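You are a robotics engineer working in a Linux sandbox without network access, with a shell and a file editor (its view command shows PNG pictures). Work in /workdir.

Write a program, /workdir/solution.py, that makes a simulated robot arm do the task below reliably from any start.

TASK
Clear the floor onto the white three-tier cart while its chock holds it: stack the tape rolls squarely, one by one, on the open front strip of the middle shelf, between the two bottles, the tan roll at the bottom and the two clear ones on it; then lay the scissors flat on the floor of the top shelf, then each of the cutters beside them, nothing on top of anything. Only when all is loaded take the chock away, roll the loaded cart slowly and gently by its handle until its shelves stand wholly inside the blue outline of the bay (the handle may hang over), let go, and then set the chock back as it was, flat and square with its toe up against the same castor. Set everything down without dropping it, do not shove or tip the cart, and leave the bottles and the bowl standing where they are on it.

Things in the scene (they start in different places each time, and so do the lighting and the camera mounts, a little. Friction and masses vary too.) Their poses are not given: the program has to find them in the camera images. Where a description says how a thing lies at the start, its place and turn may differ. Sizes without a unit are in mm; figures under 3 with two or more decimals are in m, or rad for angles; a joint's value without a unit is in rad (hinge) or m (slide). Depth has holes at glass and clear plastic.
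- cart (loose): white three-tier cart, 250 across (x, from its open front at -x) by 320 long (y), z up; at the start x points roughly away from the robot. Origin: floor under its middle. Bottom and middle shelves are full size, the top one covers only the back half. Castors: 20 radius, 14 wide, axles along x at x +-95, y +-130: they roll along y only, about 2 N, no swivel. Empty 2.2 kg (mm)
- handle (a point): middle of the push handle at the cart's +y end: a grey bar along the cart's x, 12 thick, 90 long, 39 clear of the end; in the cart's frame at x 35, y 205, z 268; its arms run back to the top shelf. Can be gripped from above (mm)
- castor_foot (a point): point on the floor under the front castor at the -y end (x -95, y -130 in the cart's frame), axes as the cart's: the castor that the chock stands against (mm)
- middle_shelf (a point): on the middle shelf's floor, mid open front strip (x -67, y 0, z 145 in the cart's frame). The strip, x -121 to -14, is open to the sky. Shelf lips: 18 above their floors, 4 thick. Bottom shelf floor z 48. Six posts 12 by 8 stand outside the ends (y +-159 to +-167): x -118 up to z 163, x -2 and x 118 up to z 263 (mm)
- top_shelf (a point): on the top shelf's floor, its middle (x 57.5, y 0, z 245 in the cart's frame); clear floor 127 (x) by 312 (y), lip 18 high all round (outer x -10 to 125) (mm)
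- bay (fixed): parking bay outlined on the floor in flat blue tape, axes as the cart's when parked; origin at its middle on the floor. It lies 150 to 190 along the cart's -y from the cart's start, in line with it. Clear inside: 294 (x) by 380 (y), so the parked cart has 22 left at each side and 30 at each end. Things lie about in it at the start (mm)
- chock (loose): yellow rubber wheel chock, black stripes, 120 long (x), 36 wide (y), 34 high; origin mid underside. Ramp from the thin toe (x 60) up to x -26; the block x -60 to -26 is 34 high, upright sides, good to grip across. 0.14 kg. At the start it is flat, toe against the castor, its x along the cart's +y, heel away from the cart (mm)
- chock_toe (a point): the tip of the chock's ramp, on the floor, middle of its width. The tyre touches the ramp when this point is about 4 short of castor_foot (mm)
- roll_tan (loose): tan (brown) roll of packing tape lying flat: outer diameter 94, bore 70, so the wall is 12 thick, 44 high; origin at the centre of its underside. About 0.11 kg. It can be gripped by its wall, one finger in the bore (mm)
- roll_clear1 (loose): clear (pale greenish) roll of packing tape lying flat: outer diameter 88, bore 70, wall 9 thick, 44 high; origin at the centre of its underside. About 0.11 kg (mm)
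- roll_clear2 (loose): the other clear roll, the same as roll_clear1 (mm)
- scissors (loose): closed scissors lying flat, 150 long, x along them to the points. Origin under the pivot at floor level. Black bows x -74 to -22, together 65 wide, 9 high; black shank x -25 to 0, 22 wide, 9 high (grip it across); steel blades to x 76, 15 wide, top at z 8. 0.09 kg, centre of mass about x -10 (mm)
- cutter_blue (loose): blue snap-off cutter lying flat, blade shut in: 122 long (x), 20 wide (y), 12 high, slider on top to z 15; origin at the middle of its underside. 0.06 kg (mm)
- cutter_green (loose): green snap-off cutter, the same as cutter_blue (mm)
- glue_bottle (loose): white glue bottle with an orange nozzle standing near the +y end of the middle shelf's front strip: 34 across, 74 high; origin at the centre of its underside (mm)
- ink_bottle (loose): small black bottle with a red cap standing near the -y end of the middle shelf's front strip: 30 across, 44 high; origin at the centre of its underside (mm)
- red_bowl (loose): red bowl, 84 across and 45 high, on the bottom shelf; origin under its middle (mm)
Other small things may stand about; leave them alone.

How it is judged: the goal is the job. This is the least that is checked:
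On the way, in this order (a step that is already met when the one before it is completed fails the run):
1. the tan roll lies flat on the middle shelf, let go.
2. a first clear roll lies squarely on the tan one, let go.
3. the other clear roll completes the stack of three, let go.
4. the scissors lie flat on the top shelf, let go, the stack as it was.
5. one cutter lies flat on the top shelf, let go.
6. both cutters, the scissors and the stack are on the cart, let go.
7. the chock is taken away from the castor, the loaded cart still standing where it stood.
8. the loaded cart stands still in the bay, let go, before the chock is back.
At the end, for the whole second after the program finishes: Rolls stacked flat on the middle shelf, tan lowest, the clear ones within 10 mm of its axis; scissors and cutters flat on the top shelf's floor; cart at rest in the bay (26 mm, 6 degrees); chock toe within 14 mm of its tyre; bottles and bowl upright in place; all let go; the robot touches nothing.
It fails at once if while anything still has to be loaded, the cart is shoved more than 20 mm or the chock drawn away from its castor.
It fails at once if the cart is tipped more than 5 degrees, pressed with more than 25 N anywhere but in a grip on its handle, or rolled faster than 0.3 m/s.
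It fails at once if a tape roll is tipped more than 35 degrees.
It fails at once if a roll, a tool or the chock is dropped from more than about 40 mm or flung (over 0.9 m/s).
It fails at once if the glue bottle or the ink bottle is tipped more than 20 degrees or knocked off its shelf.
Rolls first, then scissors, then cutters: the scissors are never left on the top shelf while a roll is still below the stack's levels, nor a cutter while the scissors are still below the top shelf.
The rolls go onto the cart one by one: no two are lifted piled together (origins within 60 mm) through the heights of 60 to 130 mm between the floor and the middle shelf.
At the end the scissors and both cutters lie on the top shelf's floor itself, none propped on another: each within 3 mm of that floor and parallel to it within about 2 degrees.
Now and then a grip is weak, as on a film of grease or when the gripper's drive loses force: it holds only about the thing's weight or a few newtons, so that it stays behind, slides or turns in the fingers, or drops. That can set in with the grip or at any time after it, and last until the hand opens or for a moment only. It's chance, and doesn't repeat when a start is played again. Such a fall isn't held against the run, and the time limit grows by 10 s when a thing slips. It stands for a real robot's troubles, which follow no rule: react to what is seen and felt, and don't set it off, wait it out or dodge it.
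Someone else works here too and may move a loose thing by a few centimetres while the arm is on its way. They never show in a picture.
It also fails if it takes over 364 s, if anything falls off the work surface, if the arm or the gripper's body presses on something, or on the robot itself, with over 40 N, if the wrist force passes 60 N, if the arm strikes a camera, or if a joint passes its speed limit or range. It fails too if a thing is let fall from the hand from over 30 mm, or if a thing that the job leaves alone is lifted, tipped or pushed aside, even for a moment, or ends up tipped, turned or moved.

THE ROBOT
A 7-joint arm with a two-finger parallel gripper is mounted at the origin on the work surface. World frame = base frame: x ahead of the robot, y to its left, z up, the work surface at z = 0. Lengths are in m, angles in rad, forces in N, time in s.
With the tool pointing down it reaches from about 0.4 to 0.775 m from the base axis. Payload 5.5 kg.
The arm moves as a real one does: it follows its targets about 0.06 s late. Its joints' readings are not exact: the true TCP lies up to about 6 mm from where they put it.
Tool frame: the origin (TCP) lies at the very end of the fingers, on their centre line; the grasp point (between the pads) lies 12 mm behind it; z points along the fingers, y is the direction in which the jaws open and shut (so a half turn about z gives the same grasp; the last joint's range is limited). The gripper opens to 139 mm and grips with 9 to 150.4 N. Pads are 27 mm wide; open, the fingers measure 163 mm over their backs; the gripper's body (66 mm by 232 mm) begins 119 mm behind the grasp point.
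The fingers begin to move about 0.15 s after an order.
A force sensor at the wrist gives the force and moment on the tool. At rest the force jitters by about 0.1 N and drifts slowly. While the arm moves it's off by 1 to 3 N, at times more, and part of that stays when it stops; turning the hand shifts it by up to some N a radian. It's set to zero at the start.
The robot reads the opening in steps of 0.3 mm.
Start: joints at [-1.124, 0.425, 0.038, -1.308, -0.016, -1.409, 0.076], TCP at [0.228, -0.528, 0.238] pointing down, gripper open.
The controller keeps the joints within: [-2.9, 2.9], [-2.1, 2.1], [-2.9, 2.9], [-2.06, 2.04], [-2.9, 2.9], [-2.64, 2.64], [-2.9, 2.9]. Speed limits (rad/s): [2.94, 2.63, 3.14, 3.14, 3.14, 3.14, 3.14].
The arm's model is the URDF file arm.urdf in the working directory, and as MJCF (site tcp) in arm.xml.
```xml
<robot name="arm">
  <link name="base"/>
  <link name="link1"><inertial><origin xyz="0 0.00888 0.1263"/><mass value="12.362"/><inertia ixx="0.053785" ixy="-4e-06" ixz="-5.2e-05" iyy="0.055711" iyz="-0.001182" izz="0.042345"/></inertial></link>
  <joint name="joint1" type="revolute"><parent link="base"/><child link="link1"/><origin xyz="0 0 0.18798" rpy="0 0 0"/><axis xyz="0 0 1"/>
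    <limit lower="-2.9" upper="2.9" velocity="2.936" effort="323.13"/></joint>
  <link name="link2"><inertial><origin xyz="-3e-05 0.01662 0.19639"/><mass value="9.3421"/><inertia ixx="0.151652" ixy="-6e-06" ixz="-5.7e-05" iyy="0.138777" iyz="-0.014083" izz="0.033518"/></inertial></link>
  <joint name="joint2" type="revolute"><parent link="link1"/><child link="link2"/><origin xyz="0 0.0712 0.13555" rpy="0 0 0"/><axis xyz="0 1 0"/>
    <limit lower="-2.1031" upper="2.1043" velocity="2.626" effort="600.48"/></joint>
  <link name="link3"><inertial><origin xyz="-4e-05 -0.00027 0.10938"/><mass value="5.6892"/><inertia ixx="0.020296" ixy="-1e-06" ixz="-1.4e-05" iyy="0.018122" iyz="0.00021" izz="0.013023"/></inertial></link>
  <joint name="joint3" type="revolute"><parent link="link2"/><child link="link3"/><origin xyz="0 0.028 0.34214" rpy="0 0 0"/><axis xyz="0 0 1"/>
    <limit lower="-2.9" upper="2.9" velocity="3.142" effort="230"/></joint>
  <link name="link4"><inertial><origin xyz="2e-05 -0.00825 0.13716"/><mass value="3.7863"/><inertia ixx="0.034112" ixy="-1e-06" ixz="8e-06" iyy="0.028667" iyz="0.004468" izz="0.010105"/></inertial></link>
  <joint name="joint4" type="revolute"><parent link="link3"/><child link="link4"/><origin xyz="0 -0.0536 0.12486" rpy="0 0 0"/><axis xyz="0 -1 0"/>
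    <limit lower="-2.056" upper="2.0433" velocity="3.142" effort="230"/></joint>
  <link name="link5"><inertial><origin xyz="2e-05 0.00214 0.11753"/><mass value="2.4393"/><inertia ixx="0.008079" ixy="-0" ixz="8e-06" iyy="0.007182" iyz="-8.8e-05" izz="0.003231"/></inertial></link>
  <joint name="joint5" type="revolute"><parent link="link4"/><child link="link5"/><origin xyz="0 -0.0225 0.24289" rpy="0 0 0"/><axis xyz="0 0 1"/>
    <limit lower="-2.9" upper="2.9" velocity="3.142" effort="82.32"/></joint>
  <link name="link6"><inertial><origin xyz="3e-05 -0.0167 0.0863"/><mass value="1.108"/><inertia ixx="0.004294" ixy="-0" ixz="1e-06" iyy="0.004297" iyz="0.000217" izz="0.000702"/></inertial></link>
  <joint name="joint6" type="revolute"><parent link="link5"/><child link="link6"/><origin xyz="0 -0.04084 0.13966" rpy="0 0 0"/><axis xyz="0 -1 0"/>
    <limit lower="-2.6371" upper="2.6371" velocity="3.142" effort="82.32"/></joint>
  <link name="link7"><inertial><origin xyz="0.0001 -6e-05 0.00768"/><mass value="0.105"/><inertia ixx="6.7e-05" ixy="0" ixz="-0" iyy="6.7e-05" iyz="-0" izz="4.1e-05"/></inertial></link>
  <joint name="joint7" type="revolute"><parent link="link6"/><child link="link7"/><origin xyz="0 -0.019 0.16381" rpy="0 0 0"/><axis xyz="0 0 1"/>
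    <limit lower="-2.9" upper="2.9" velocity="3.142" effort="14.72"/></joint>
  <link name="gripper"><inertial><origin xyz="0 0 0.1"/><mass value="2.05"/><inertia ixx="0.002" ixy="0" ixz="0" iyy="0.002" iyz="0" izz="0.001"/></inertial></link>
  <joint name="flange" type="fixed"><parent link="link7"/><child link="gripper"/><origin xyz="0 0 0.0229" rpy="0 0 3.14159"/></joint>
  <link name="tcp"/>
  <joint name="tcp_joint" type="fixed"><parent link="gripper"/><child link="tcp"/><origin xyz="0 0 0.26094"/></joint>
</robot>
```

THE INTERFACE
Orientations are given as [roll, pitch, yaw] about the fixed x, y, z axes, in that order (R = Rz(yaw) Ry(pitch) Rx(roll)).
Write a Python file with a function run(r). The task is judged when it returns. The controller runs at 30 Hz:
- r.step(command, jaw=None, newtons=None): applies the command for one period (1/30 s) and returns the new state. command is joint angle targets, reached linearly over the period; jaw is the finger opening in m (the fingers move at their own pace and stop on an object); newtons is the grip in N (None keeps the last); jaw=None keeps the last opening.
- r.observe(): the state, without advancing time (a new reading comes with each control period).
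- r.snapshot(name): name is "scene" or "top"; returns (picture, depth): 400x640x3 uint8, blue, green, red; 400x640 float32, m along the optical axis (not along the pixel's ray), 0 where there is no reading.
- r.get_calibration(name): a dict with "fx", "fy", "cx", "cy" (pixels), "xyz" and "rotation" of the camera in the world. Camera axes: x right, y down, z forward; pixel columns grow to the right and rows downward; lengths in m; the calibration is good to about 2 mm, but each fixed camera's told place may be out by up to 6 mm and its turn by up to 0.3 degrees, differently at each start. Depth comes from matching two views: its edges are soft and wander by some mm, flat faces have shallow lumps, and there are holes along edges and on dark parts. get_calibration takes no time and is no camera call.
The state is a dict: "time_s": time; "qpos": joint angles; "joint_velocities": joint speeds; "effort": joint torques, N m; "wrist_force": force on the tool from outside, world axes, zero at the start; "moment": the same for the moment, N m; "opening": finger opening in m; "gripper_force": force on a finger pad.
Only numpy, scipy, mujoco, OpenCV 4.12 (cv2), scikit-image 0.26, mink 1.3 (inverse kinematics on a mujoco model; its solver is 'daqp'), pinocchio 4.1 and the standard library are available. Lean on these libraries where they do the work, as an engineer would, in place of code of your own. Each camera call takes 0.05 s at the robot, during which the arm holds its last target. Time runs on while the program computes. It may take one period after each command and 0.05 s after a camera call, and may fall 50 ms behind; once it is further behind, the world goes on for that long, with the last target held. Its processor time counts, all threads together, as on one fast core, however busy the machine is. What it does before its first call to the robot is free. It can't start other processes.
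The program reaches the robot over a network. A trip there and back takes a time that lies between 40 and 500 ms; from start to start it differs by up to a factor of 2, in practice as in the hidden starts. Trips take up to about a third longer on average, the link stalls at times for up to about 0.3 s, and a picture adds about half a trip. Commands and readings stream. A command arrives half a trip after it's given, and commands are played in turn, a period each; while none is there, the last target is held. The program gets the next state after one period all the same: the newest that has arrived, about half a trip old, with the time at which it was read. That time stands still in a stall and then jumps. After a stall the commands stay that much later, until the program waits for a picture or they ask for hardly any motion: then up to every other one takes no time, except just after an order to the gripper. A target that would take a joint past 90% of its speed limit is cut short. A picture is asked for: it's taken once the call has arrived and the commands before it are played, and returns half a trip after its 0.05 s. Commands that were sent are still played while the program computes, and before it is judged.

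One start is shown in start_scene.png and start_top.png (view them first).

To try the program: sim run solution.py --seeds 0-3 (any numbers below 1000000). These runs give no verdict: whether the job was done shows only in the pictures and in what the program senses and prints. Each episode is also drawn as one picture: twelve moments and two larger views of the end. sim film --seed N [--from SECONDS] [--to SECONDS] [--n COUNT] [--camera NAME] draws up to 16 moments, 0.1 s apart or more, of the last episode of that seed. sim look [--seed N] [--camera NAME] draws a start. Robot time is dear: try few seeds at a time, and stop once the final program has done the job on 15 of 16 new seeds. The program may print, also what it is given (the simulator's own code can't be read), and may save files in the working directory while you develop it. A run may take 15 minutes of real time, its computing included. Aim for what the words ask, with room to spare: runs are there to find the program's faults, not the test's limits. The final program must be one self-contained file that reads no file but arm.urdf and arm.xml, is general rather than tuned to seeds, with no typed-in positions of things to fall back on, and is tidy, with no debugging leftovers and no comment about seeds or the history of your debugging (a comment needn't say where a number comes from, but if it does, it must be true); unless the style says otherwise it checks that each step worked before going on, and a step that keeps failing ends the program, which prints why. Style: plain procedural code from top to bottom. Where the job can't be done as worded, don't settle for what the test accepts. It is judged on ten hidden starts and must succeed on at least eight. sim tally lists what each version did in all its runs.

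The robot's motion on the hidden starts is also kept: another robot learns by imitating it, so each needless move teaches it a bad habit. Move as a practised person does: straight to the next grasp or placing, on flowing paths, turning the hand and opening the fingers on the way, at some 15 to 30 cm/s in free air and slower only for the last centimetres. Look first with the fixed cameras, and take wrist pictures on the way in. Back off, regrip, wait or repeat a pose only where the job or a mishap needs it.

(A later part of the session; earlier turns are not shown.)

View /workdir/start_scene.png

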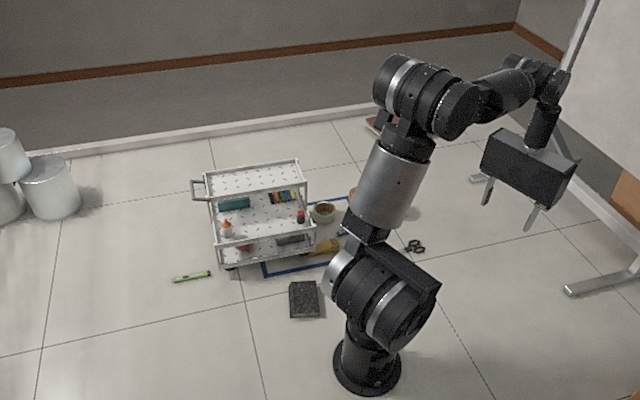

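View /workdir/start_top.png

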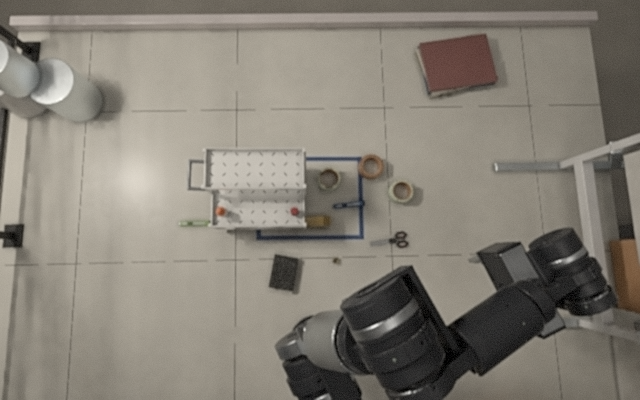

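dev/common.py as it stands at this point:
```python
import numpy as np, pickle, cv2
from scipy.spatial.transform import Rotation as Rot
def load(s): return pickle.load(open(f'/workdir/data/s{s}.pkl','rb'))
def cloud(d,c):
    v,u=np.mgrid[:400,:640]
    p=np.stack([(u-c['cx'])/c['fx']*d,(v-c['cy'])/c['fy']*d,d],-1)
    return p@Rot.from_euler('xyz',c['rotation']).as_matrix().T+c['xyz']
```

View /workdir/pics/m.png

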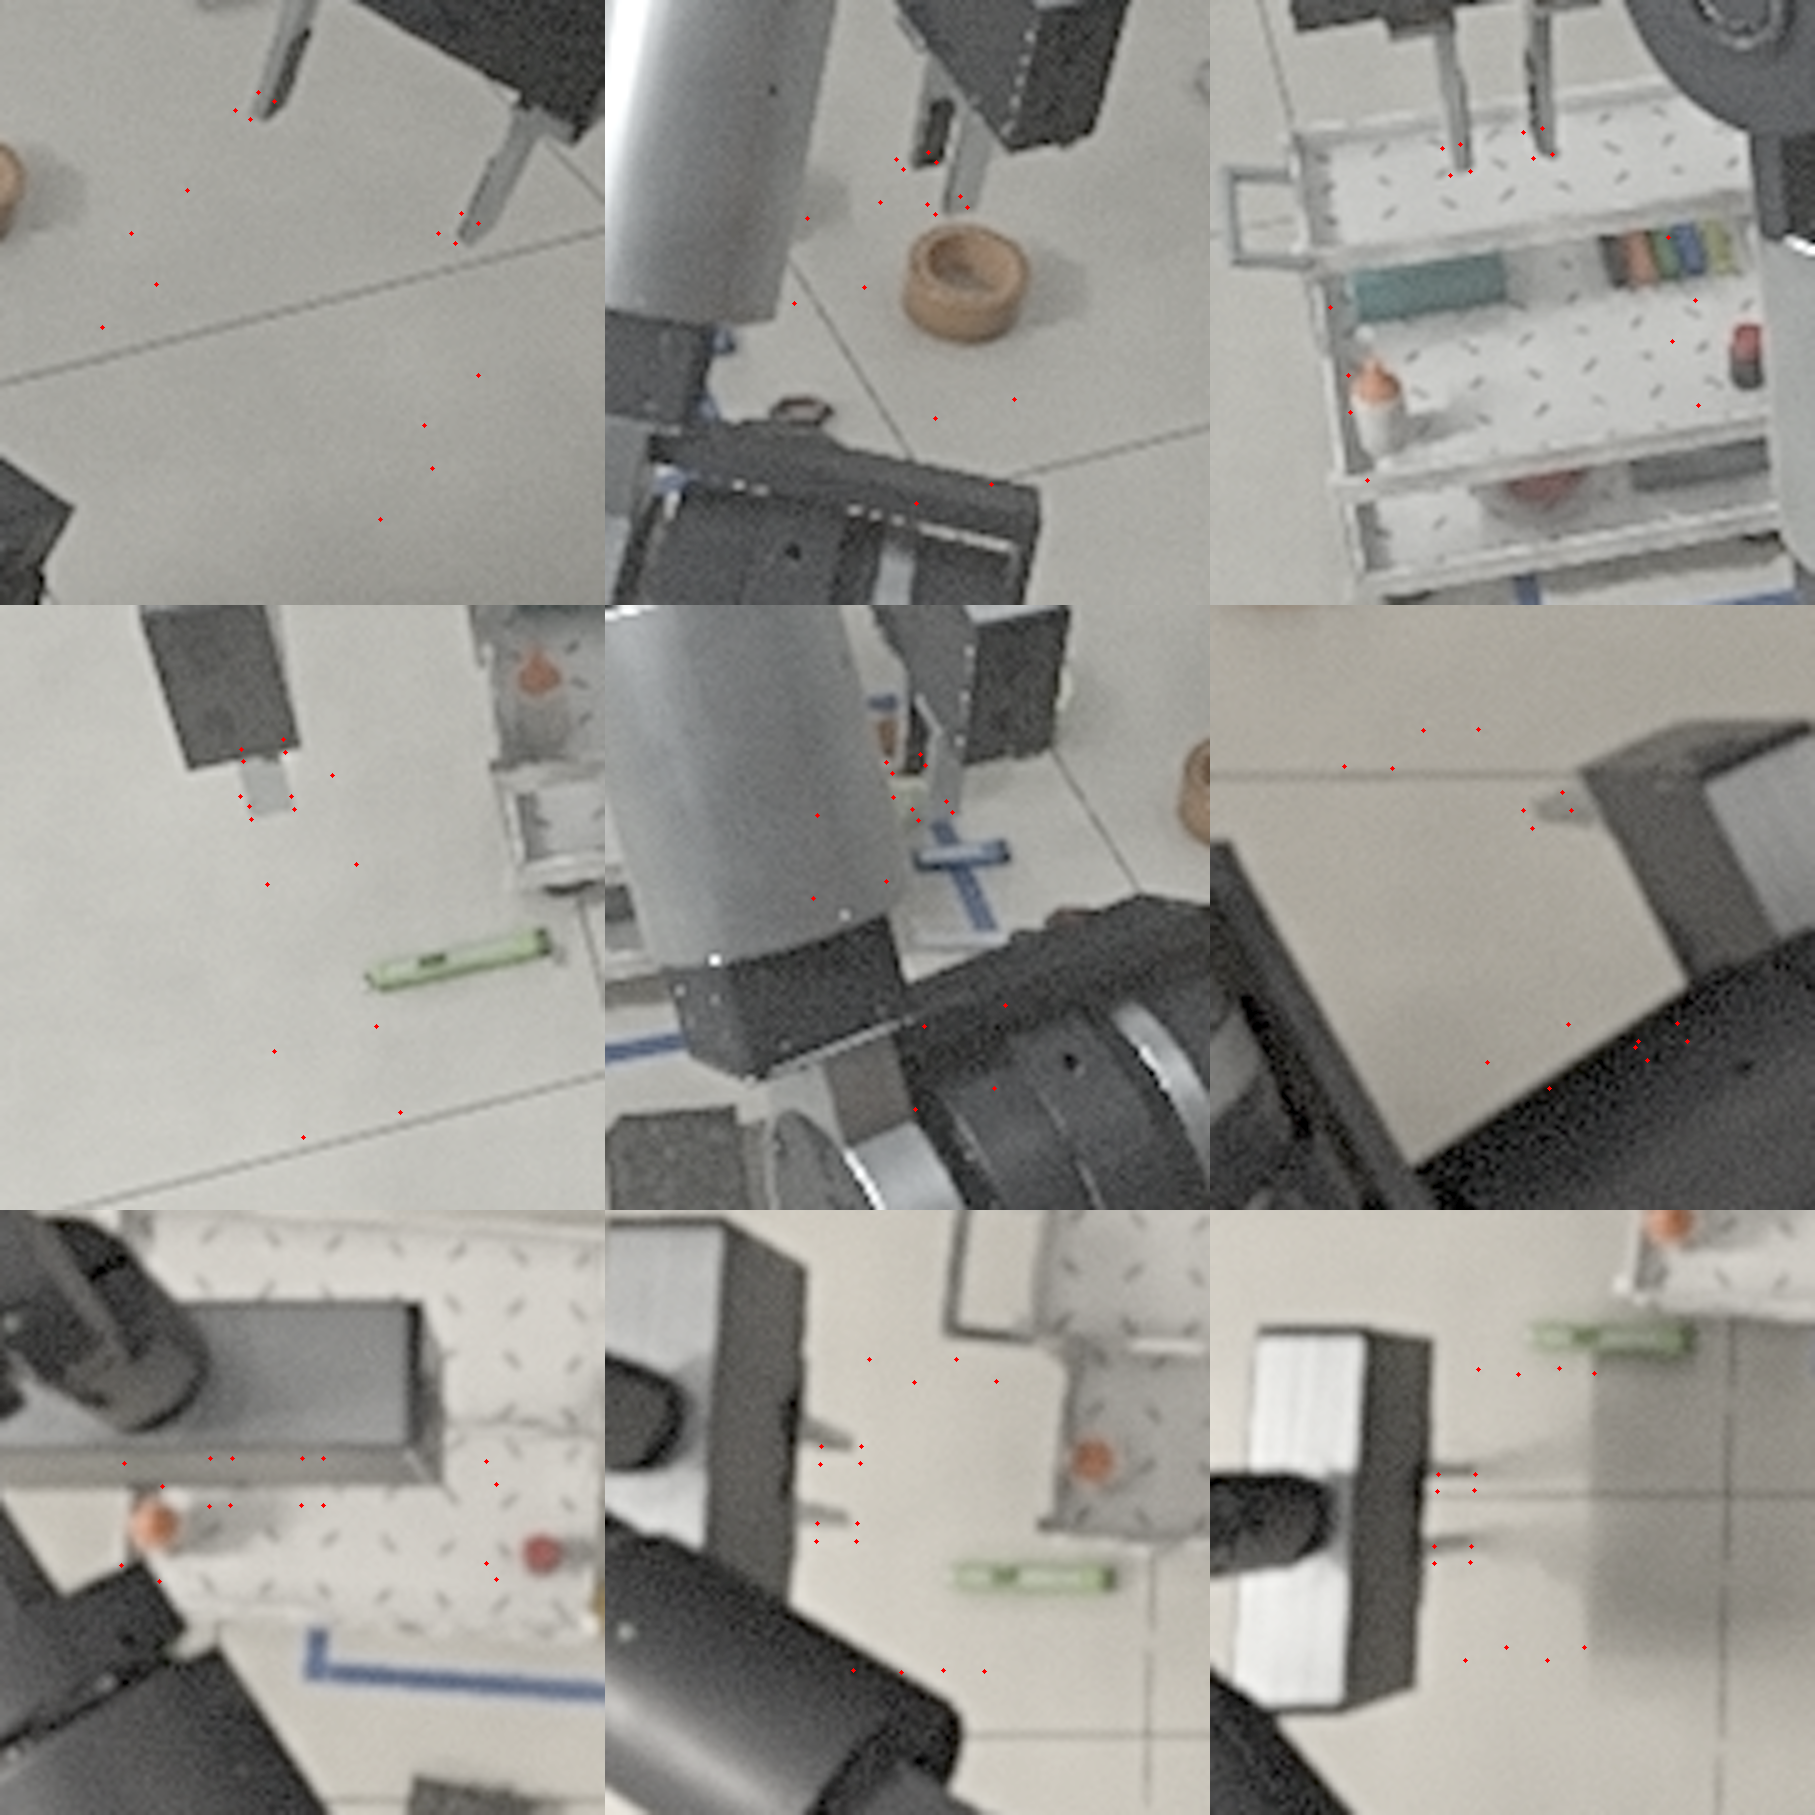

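```bash
cd /workdir/dev; cat > v4.py <<'E'
from common import *
import mujoco,mink,itertools
from scipy.optimize import least_squares
from scipy.ndimage import map_coordinates
np.set_printoptions(precision=2,suppress=True,linewidth=150)
E=pickle.load(open('../data/ex.pkl','rb')); cfg=mink.Configuration(mujoco.MjModel.from_xml_path('../arm.xml'))
def proj(P,c):
    p=(P-c['xyz'])@Rot.from_euler('xyz',c['rotation']).as_matrix(); return np.stack([p[...,0]/p[...,2]*c['fx']+c['cx'],p[...,1]/p[...,2]*c['fy']+c['cy']],-1)
sh=[(0,'scene'),(1,'scene'),(9,'scene'),(10,'scene'),(11,'scene'),(0,'top'),(9,'top'),(10,'top'),(11,'top')]
Ts=[]
for i,n in sh:
    cfg.update(E['shots'][i]['s']['qpos']); Ts.append(cfg.get_transform_frame_to_world('tcp','site').as_matrix())
def W(U,x,k):
    p=U*x[:3]+[0,0,-x[3]]; T=Ts[k]; P=p@T[:3,:3].T+T[:3,3]; o=x[4:10] if sh[k][1]=='top' else x[10:16]
    return P+o[:3]+np.cross(o[3:],P-E[sh[k][1]+'_cal']['xyz'])
x=np.r_[.033,.116,.055,.186,np.zeros(12)]
for it,rad in enumerate((5,4,3,2,2)):
  M=[]
  for k,(i,n) in enumerate(sh):
    c=E[n+'_cal']; T=Ts[k]; eye=((c['xyz']-T[:3,3])@T[:3,:3]+[0,0,x[3]])/x[:3]; g=E['shots'][i][n][0].mean(2)
    U=[];N=[];Q=[]
    for a in range(3):
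      b,d=(a+1)%3,(a+2)%3
      for sb,sd in itertools.product((-1,1),(-1,1)):
        if (eye[b]*sb>1)==(eye[d]*sd>1): continue
        u=np.zeros((int(x[a]*300),3)); u[:,a]=np.linspace(-.85,.85,len(u)); u[:,b]=sb; u[:,d]=sd
        p=proj(W(u,x,k),c); t=p[-1]-p[0]; nn=np.array([t[1],-t[0]])/np.hypot(*t); nn*=np.sign(nn@(p[0]-proj(W(np.zeros(3),x,k),c)))
        s=np.arange(-rad,rad+.01,.1); f=lambda o:map_coordinates(g,(p[:,None]+(s+o)[:,None]*nn).T[::-1],order=3).T
        G=f(.7)-f(-.7); j=G.argmax(1); ok=(G.max(1)>25)&(j>0)&(j<len(s)-1)
        U+=list(u[ok]);N+=[nn]*ok.sum();Q+=list((p+s[j,None]*nn)[ok])
    M.append((np.array(U),np.array(N),np.array(Q),c))
  F=lambda x:[((proj(W(U,x,k),c)-Q)*N).sum(1) for k,(U,N,Q,c) in enumerate(M)]
  x=least_squares(lambda x:np.concatenate(F(x)+[x[4:]/.005]),x,loss='cauchy',f_scale=.5,x_scale=.001).x
  print(x*1000,np.array([np.median(abs(e)) for e in F(x)]))
o=[]
for k,(i,n) in enumerate(sh):
    c=E[n+'_cal']; m=np.round(proj(W(np.zeros(3),x,k),c)); im=cv2.resize(cv2.getRectSubPix(E['shots'][i][n][0],(121,121),tuple(m)),None,fx=5,fy=5,interpolation=cv2.INTER_CUBIC)
    for p in M[k][0]: cv2.circle(im,tuple(((proj(W(p,x,k),c)-m+60.5)*5).astype(int)),1,(0,0,255),-1)
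    o.append(im)
cv2.imwrite('../pics/m.png',np.vstack([np.hstack(o[i:i+3]) for i in (0,3,6)]))
E
python v4.py
```

View /workdir/pics/m.png

```text
[ 31.42 114.05  61.31 205.85   0.05   5.02  -0.48  -3.54  -6.36  -2.99  -4.33  -0.22   0.55   2.81   2.14  -5.22] [0.23 0.22 1.14 0.19 0.15 0.14 0.26 0.32 0.23]
[ 31.48 113.94  61.76 206.07  -0.58   3.97  -0.17  -2.77  -7.05  -2.83  -5.37  -1.27   0.22   3.23   1.3   -4.79] [0.2  0.15 0.73 0.22 0.17 0.12 0.19 0.28 0.2 ]
[ 31.47 113.93  61.81 206.01  -0.63   3.44  -0.08  -2.37  -7.07  -2.87  -5.06  -0.67   0.13   2.9    1.43  -5.05] [0.21 0.19 0.73 0.2  0.19 0.15 0.2  0.29 0.2 ]
[ 31.5  113.93  61.75 206.24  -0.74   3.19  -0.2   -2.19  -7.18  -2.83  -4.48  -0.34   0.27   2.8    1.88  -5.32] [0.2  0.17 0.57 0.15 0.16 0.13 0.17 0.29 0.2 ]
[ 31.49 113.94  61.76 206.17  -0.65   3.27  -0.16  -2.26  -7.08  -2.87  -4.45  -0.18   0.22   2.75   1.81  -5.43] [0.2  0.11 0.6  0.11 0.11 0.11 0.2  0.3  0.2 ]
```

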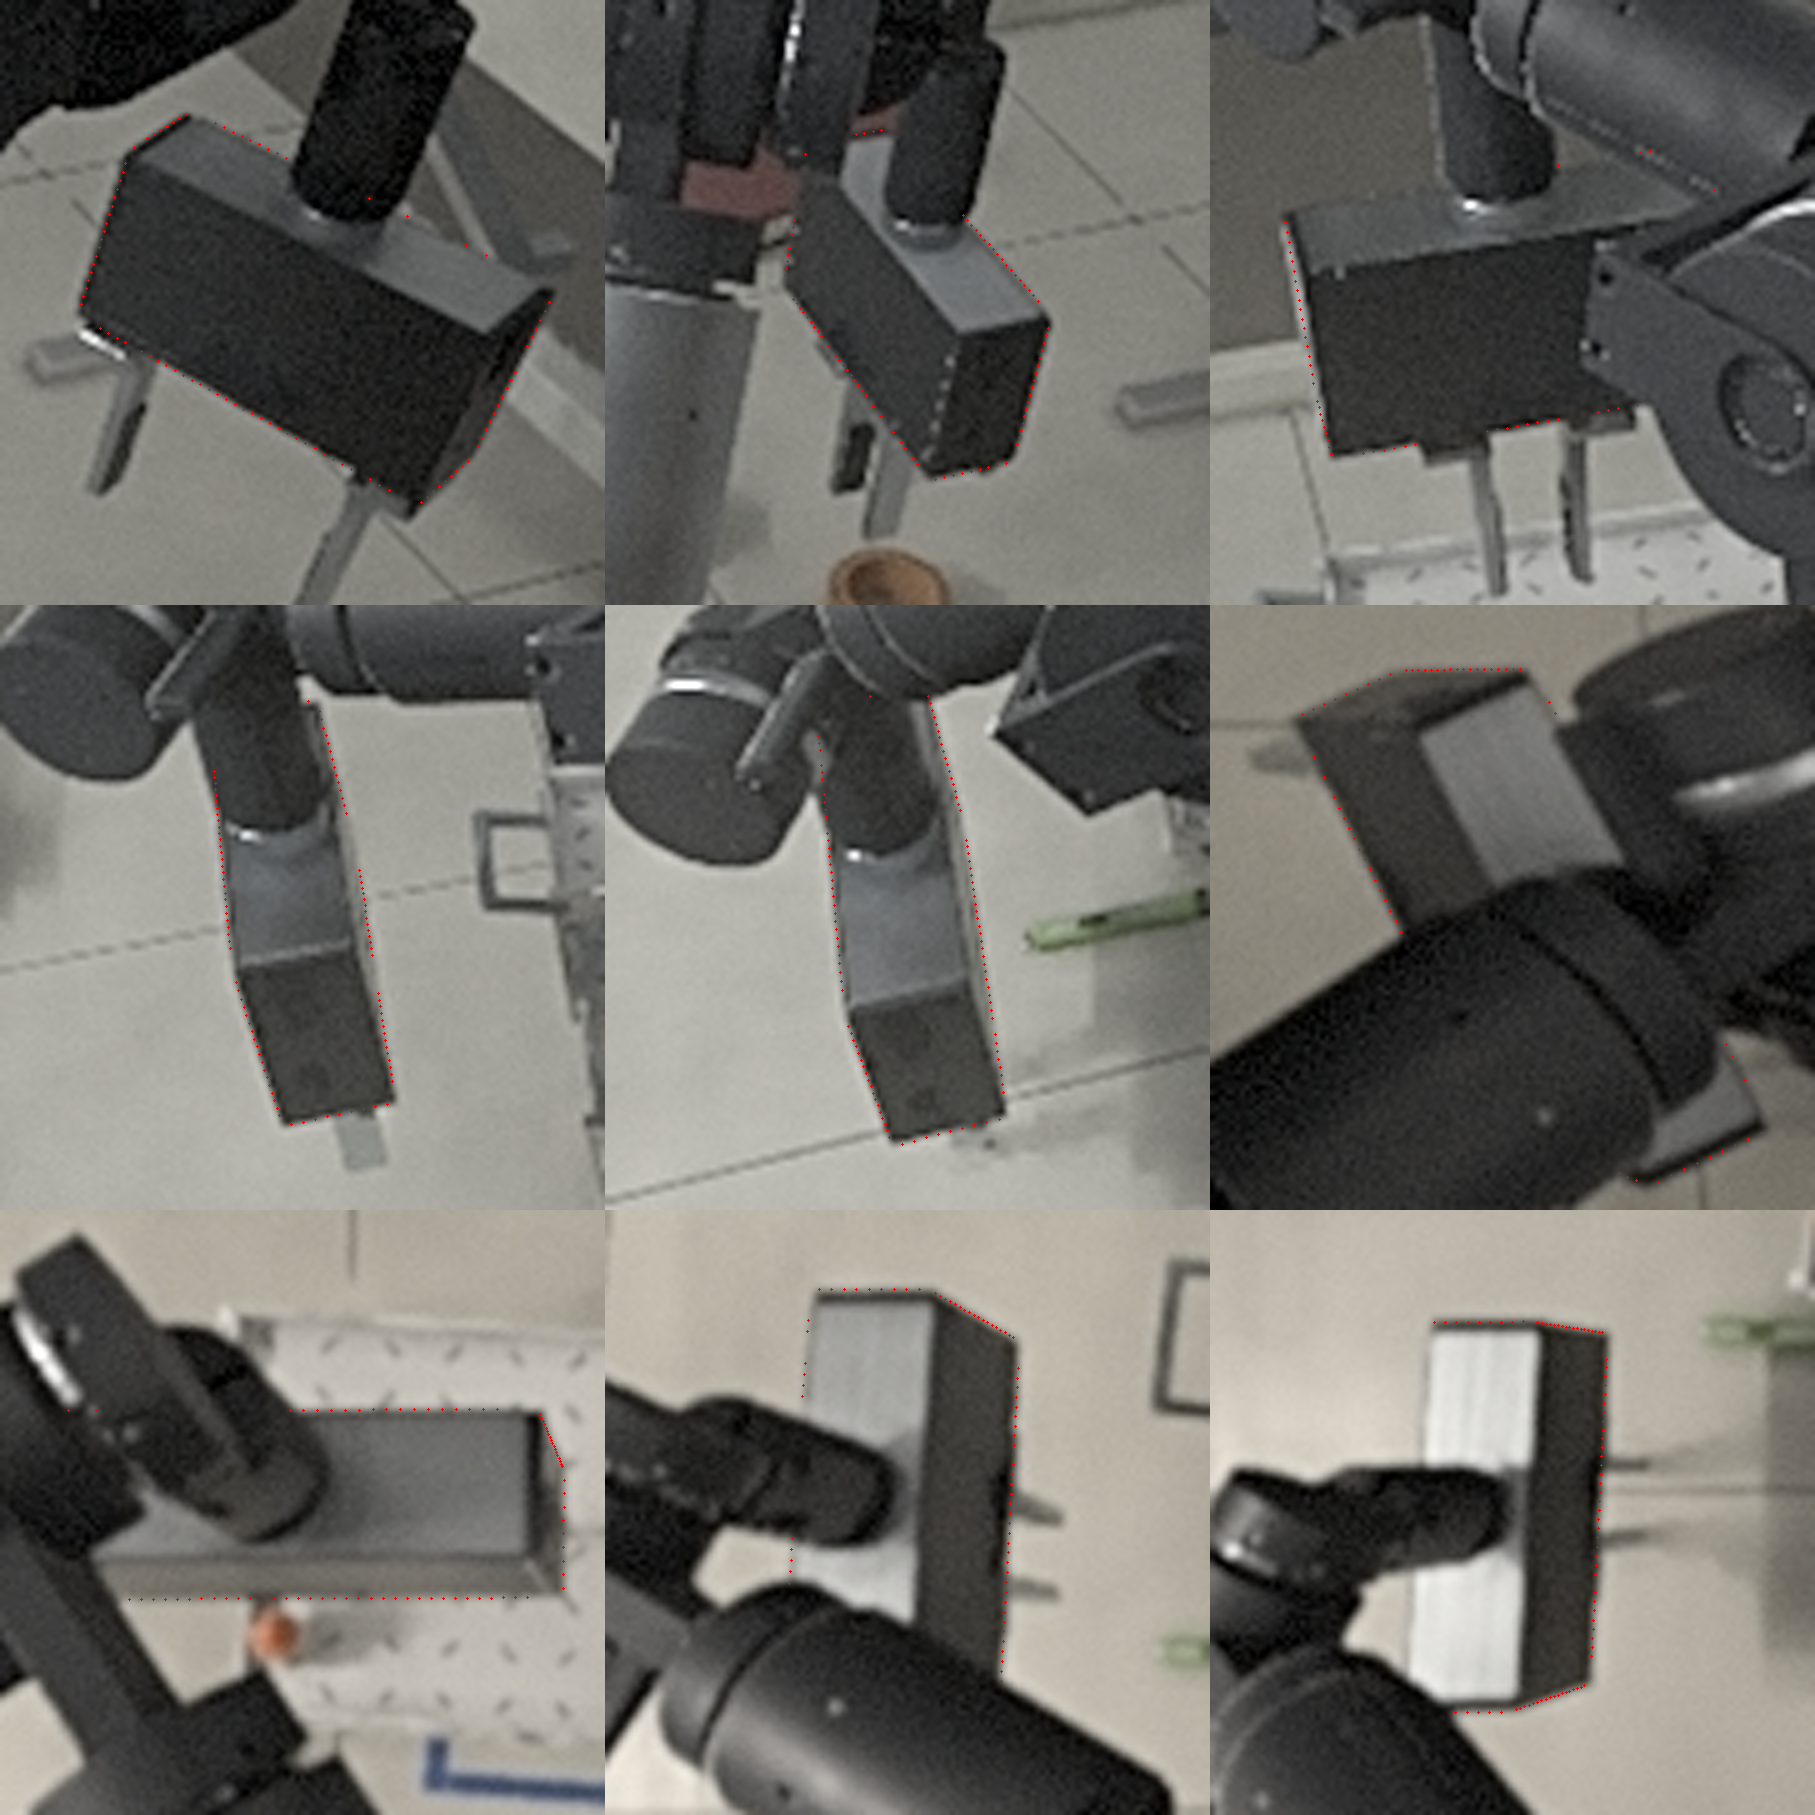

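```bash
cd /workdir/dev; cat > v5.py <<'E'
from common import *
rows=[]
for s in (0,2,5,6,9,10,11):
    im=load(s)['top'][0][0]; L=np.log(im.astype('f')+8); 
    c=L-L.mean(2,keepdims=True); c-=np.median(c[100:300:3,100:500:3],axis=(0,1)); c=cv2.GaussianBlur(c,(0,0),.6); b,g,r=np.moveaxis(c,2,0)
    l=L.mean(2); dark=cv2.morphologyEx(cv2.GaussianBlur(L.max(2),(0,0),.5),cv2.MORPH_BLACKHAT,np.ones((13,13)))
    f=lambda a,k:cv2.resize(cv2.applyColorMap(np.clip(a[140:270,165:465]/k*128+128,0,255).astype(np.uint8),cv2.COLORMAP_TURBO),None,fx=1.7,fy=1.7)
    rows.append(np.hstack([f(r-b,.8),f(g-(r+b)/2,.25),f(dark,1.2),f(l-cv2.GaussianBlur(l,(0,0),2),.15)]))
cv2.imwrite('../pics/m.png',np.vstack(rows))
def ortho(im,c,z,x,y,res=.0004):
    X,Y=np.meshgrid(x-np.arange(-150,150)*res,y-np.arange(-240,240)*res,indexing='ij')
    p=(np.stack([X,Y,X*0+z],-1)-c['xyz'])@Rot.from_euler('xyz',c['rotation']).as_matrix()
    return cv2.remap(im,(p[...,0]/p[...,2]*c['fx']+c['cx']).astype('f'),(p[...,1]/p[...,2]*c['fy']+c['cy']).astype('f'),cv2.INTER_CUBIC)
o=[]
for s,u,v in((7,860,440),(6,840,430),(10,870,450),(11,940,460),(6,145,388),(6,800,330),(10,155,325),(11,200,320),(6,660,345),(7,590,400),(9,640,335),(11,690,415)):
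    D=load(s); o.append(ortho(((D['top'][0][0]/2+D['top'][1][0]/2)*1.3).clip(0,255).astype(np.uint8),D['top_cal'],0,.83-v/1000,.58-u/1000))
cv2.imwrite('../pics/m2.png',np.vstack([np.hstack(o[i:i+4]) for i in (0,4,8)]))
E
python v5.py
```

View /workdir/pics/m.png

View /workdir/pics/m2.png

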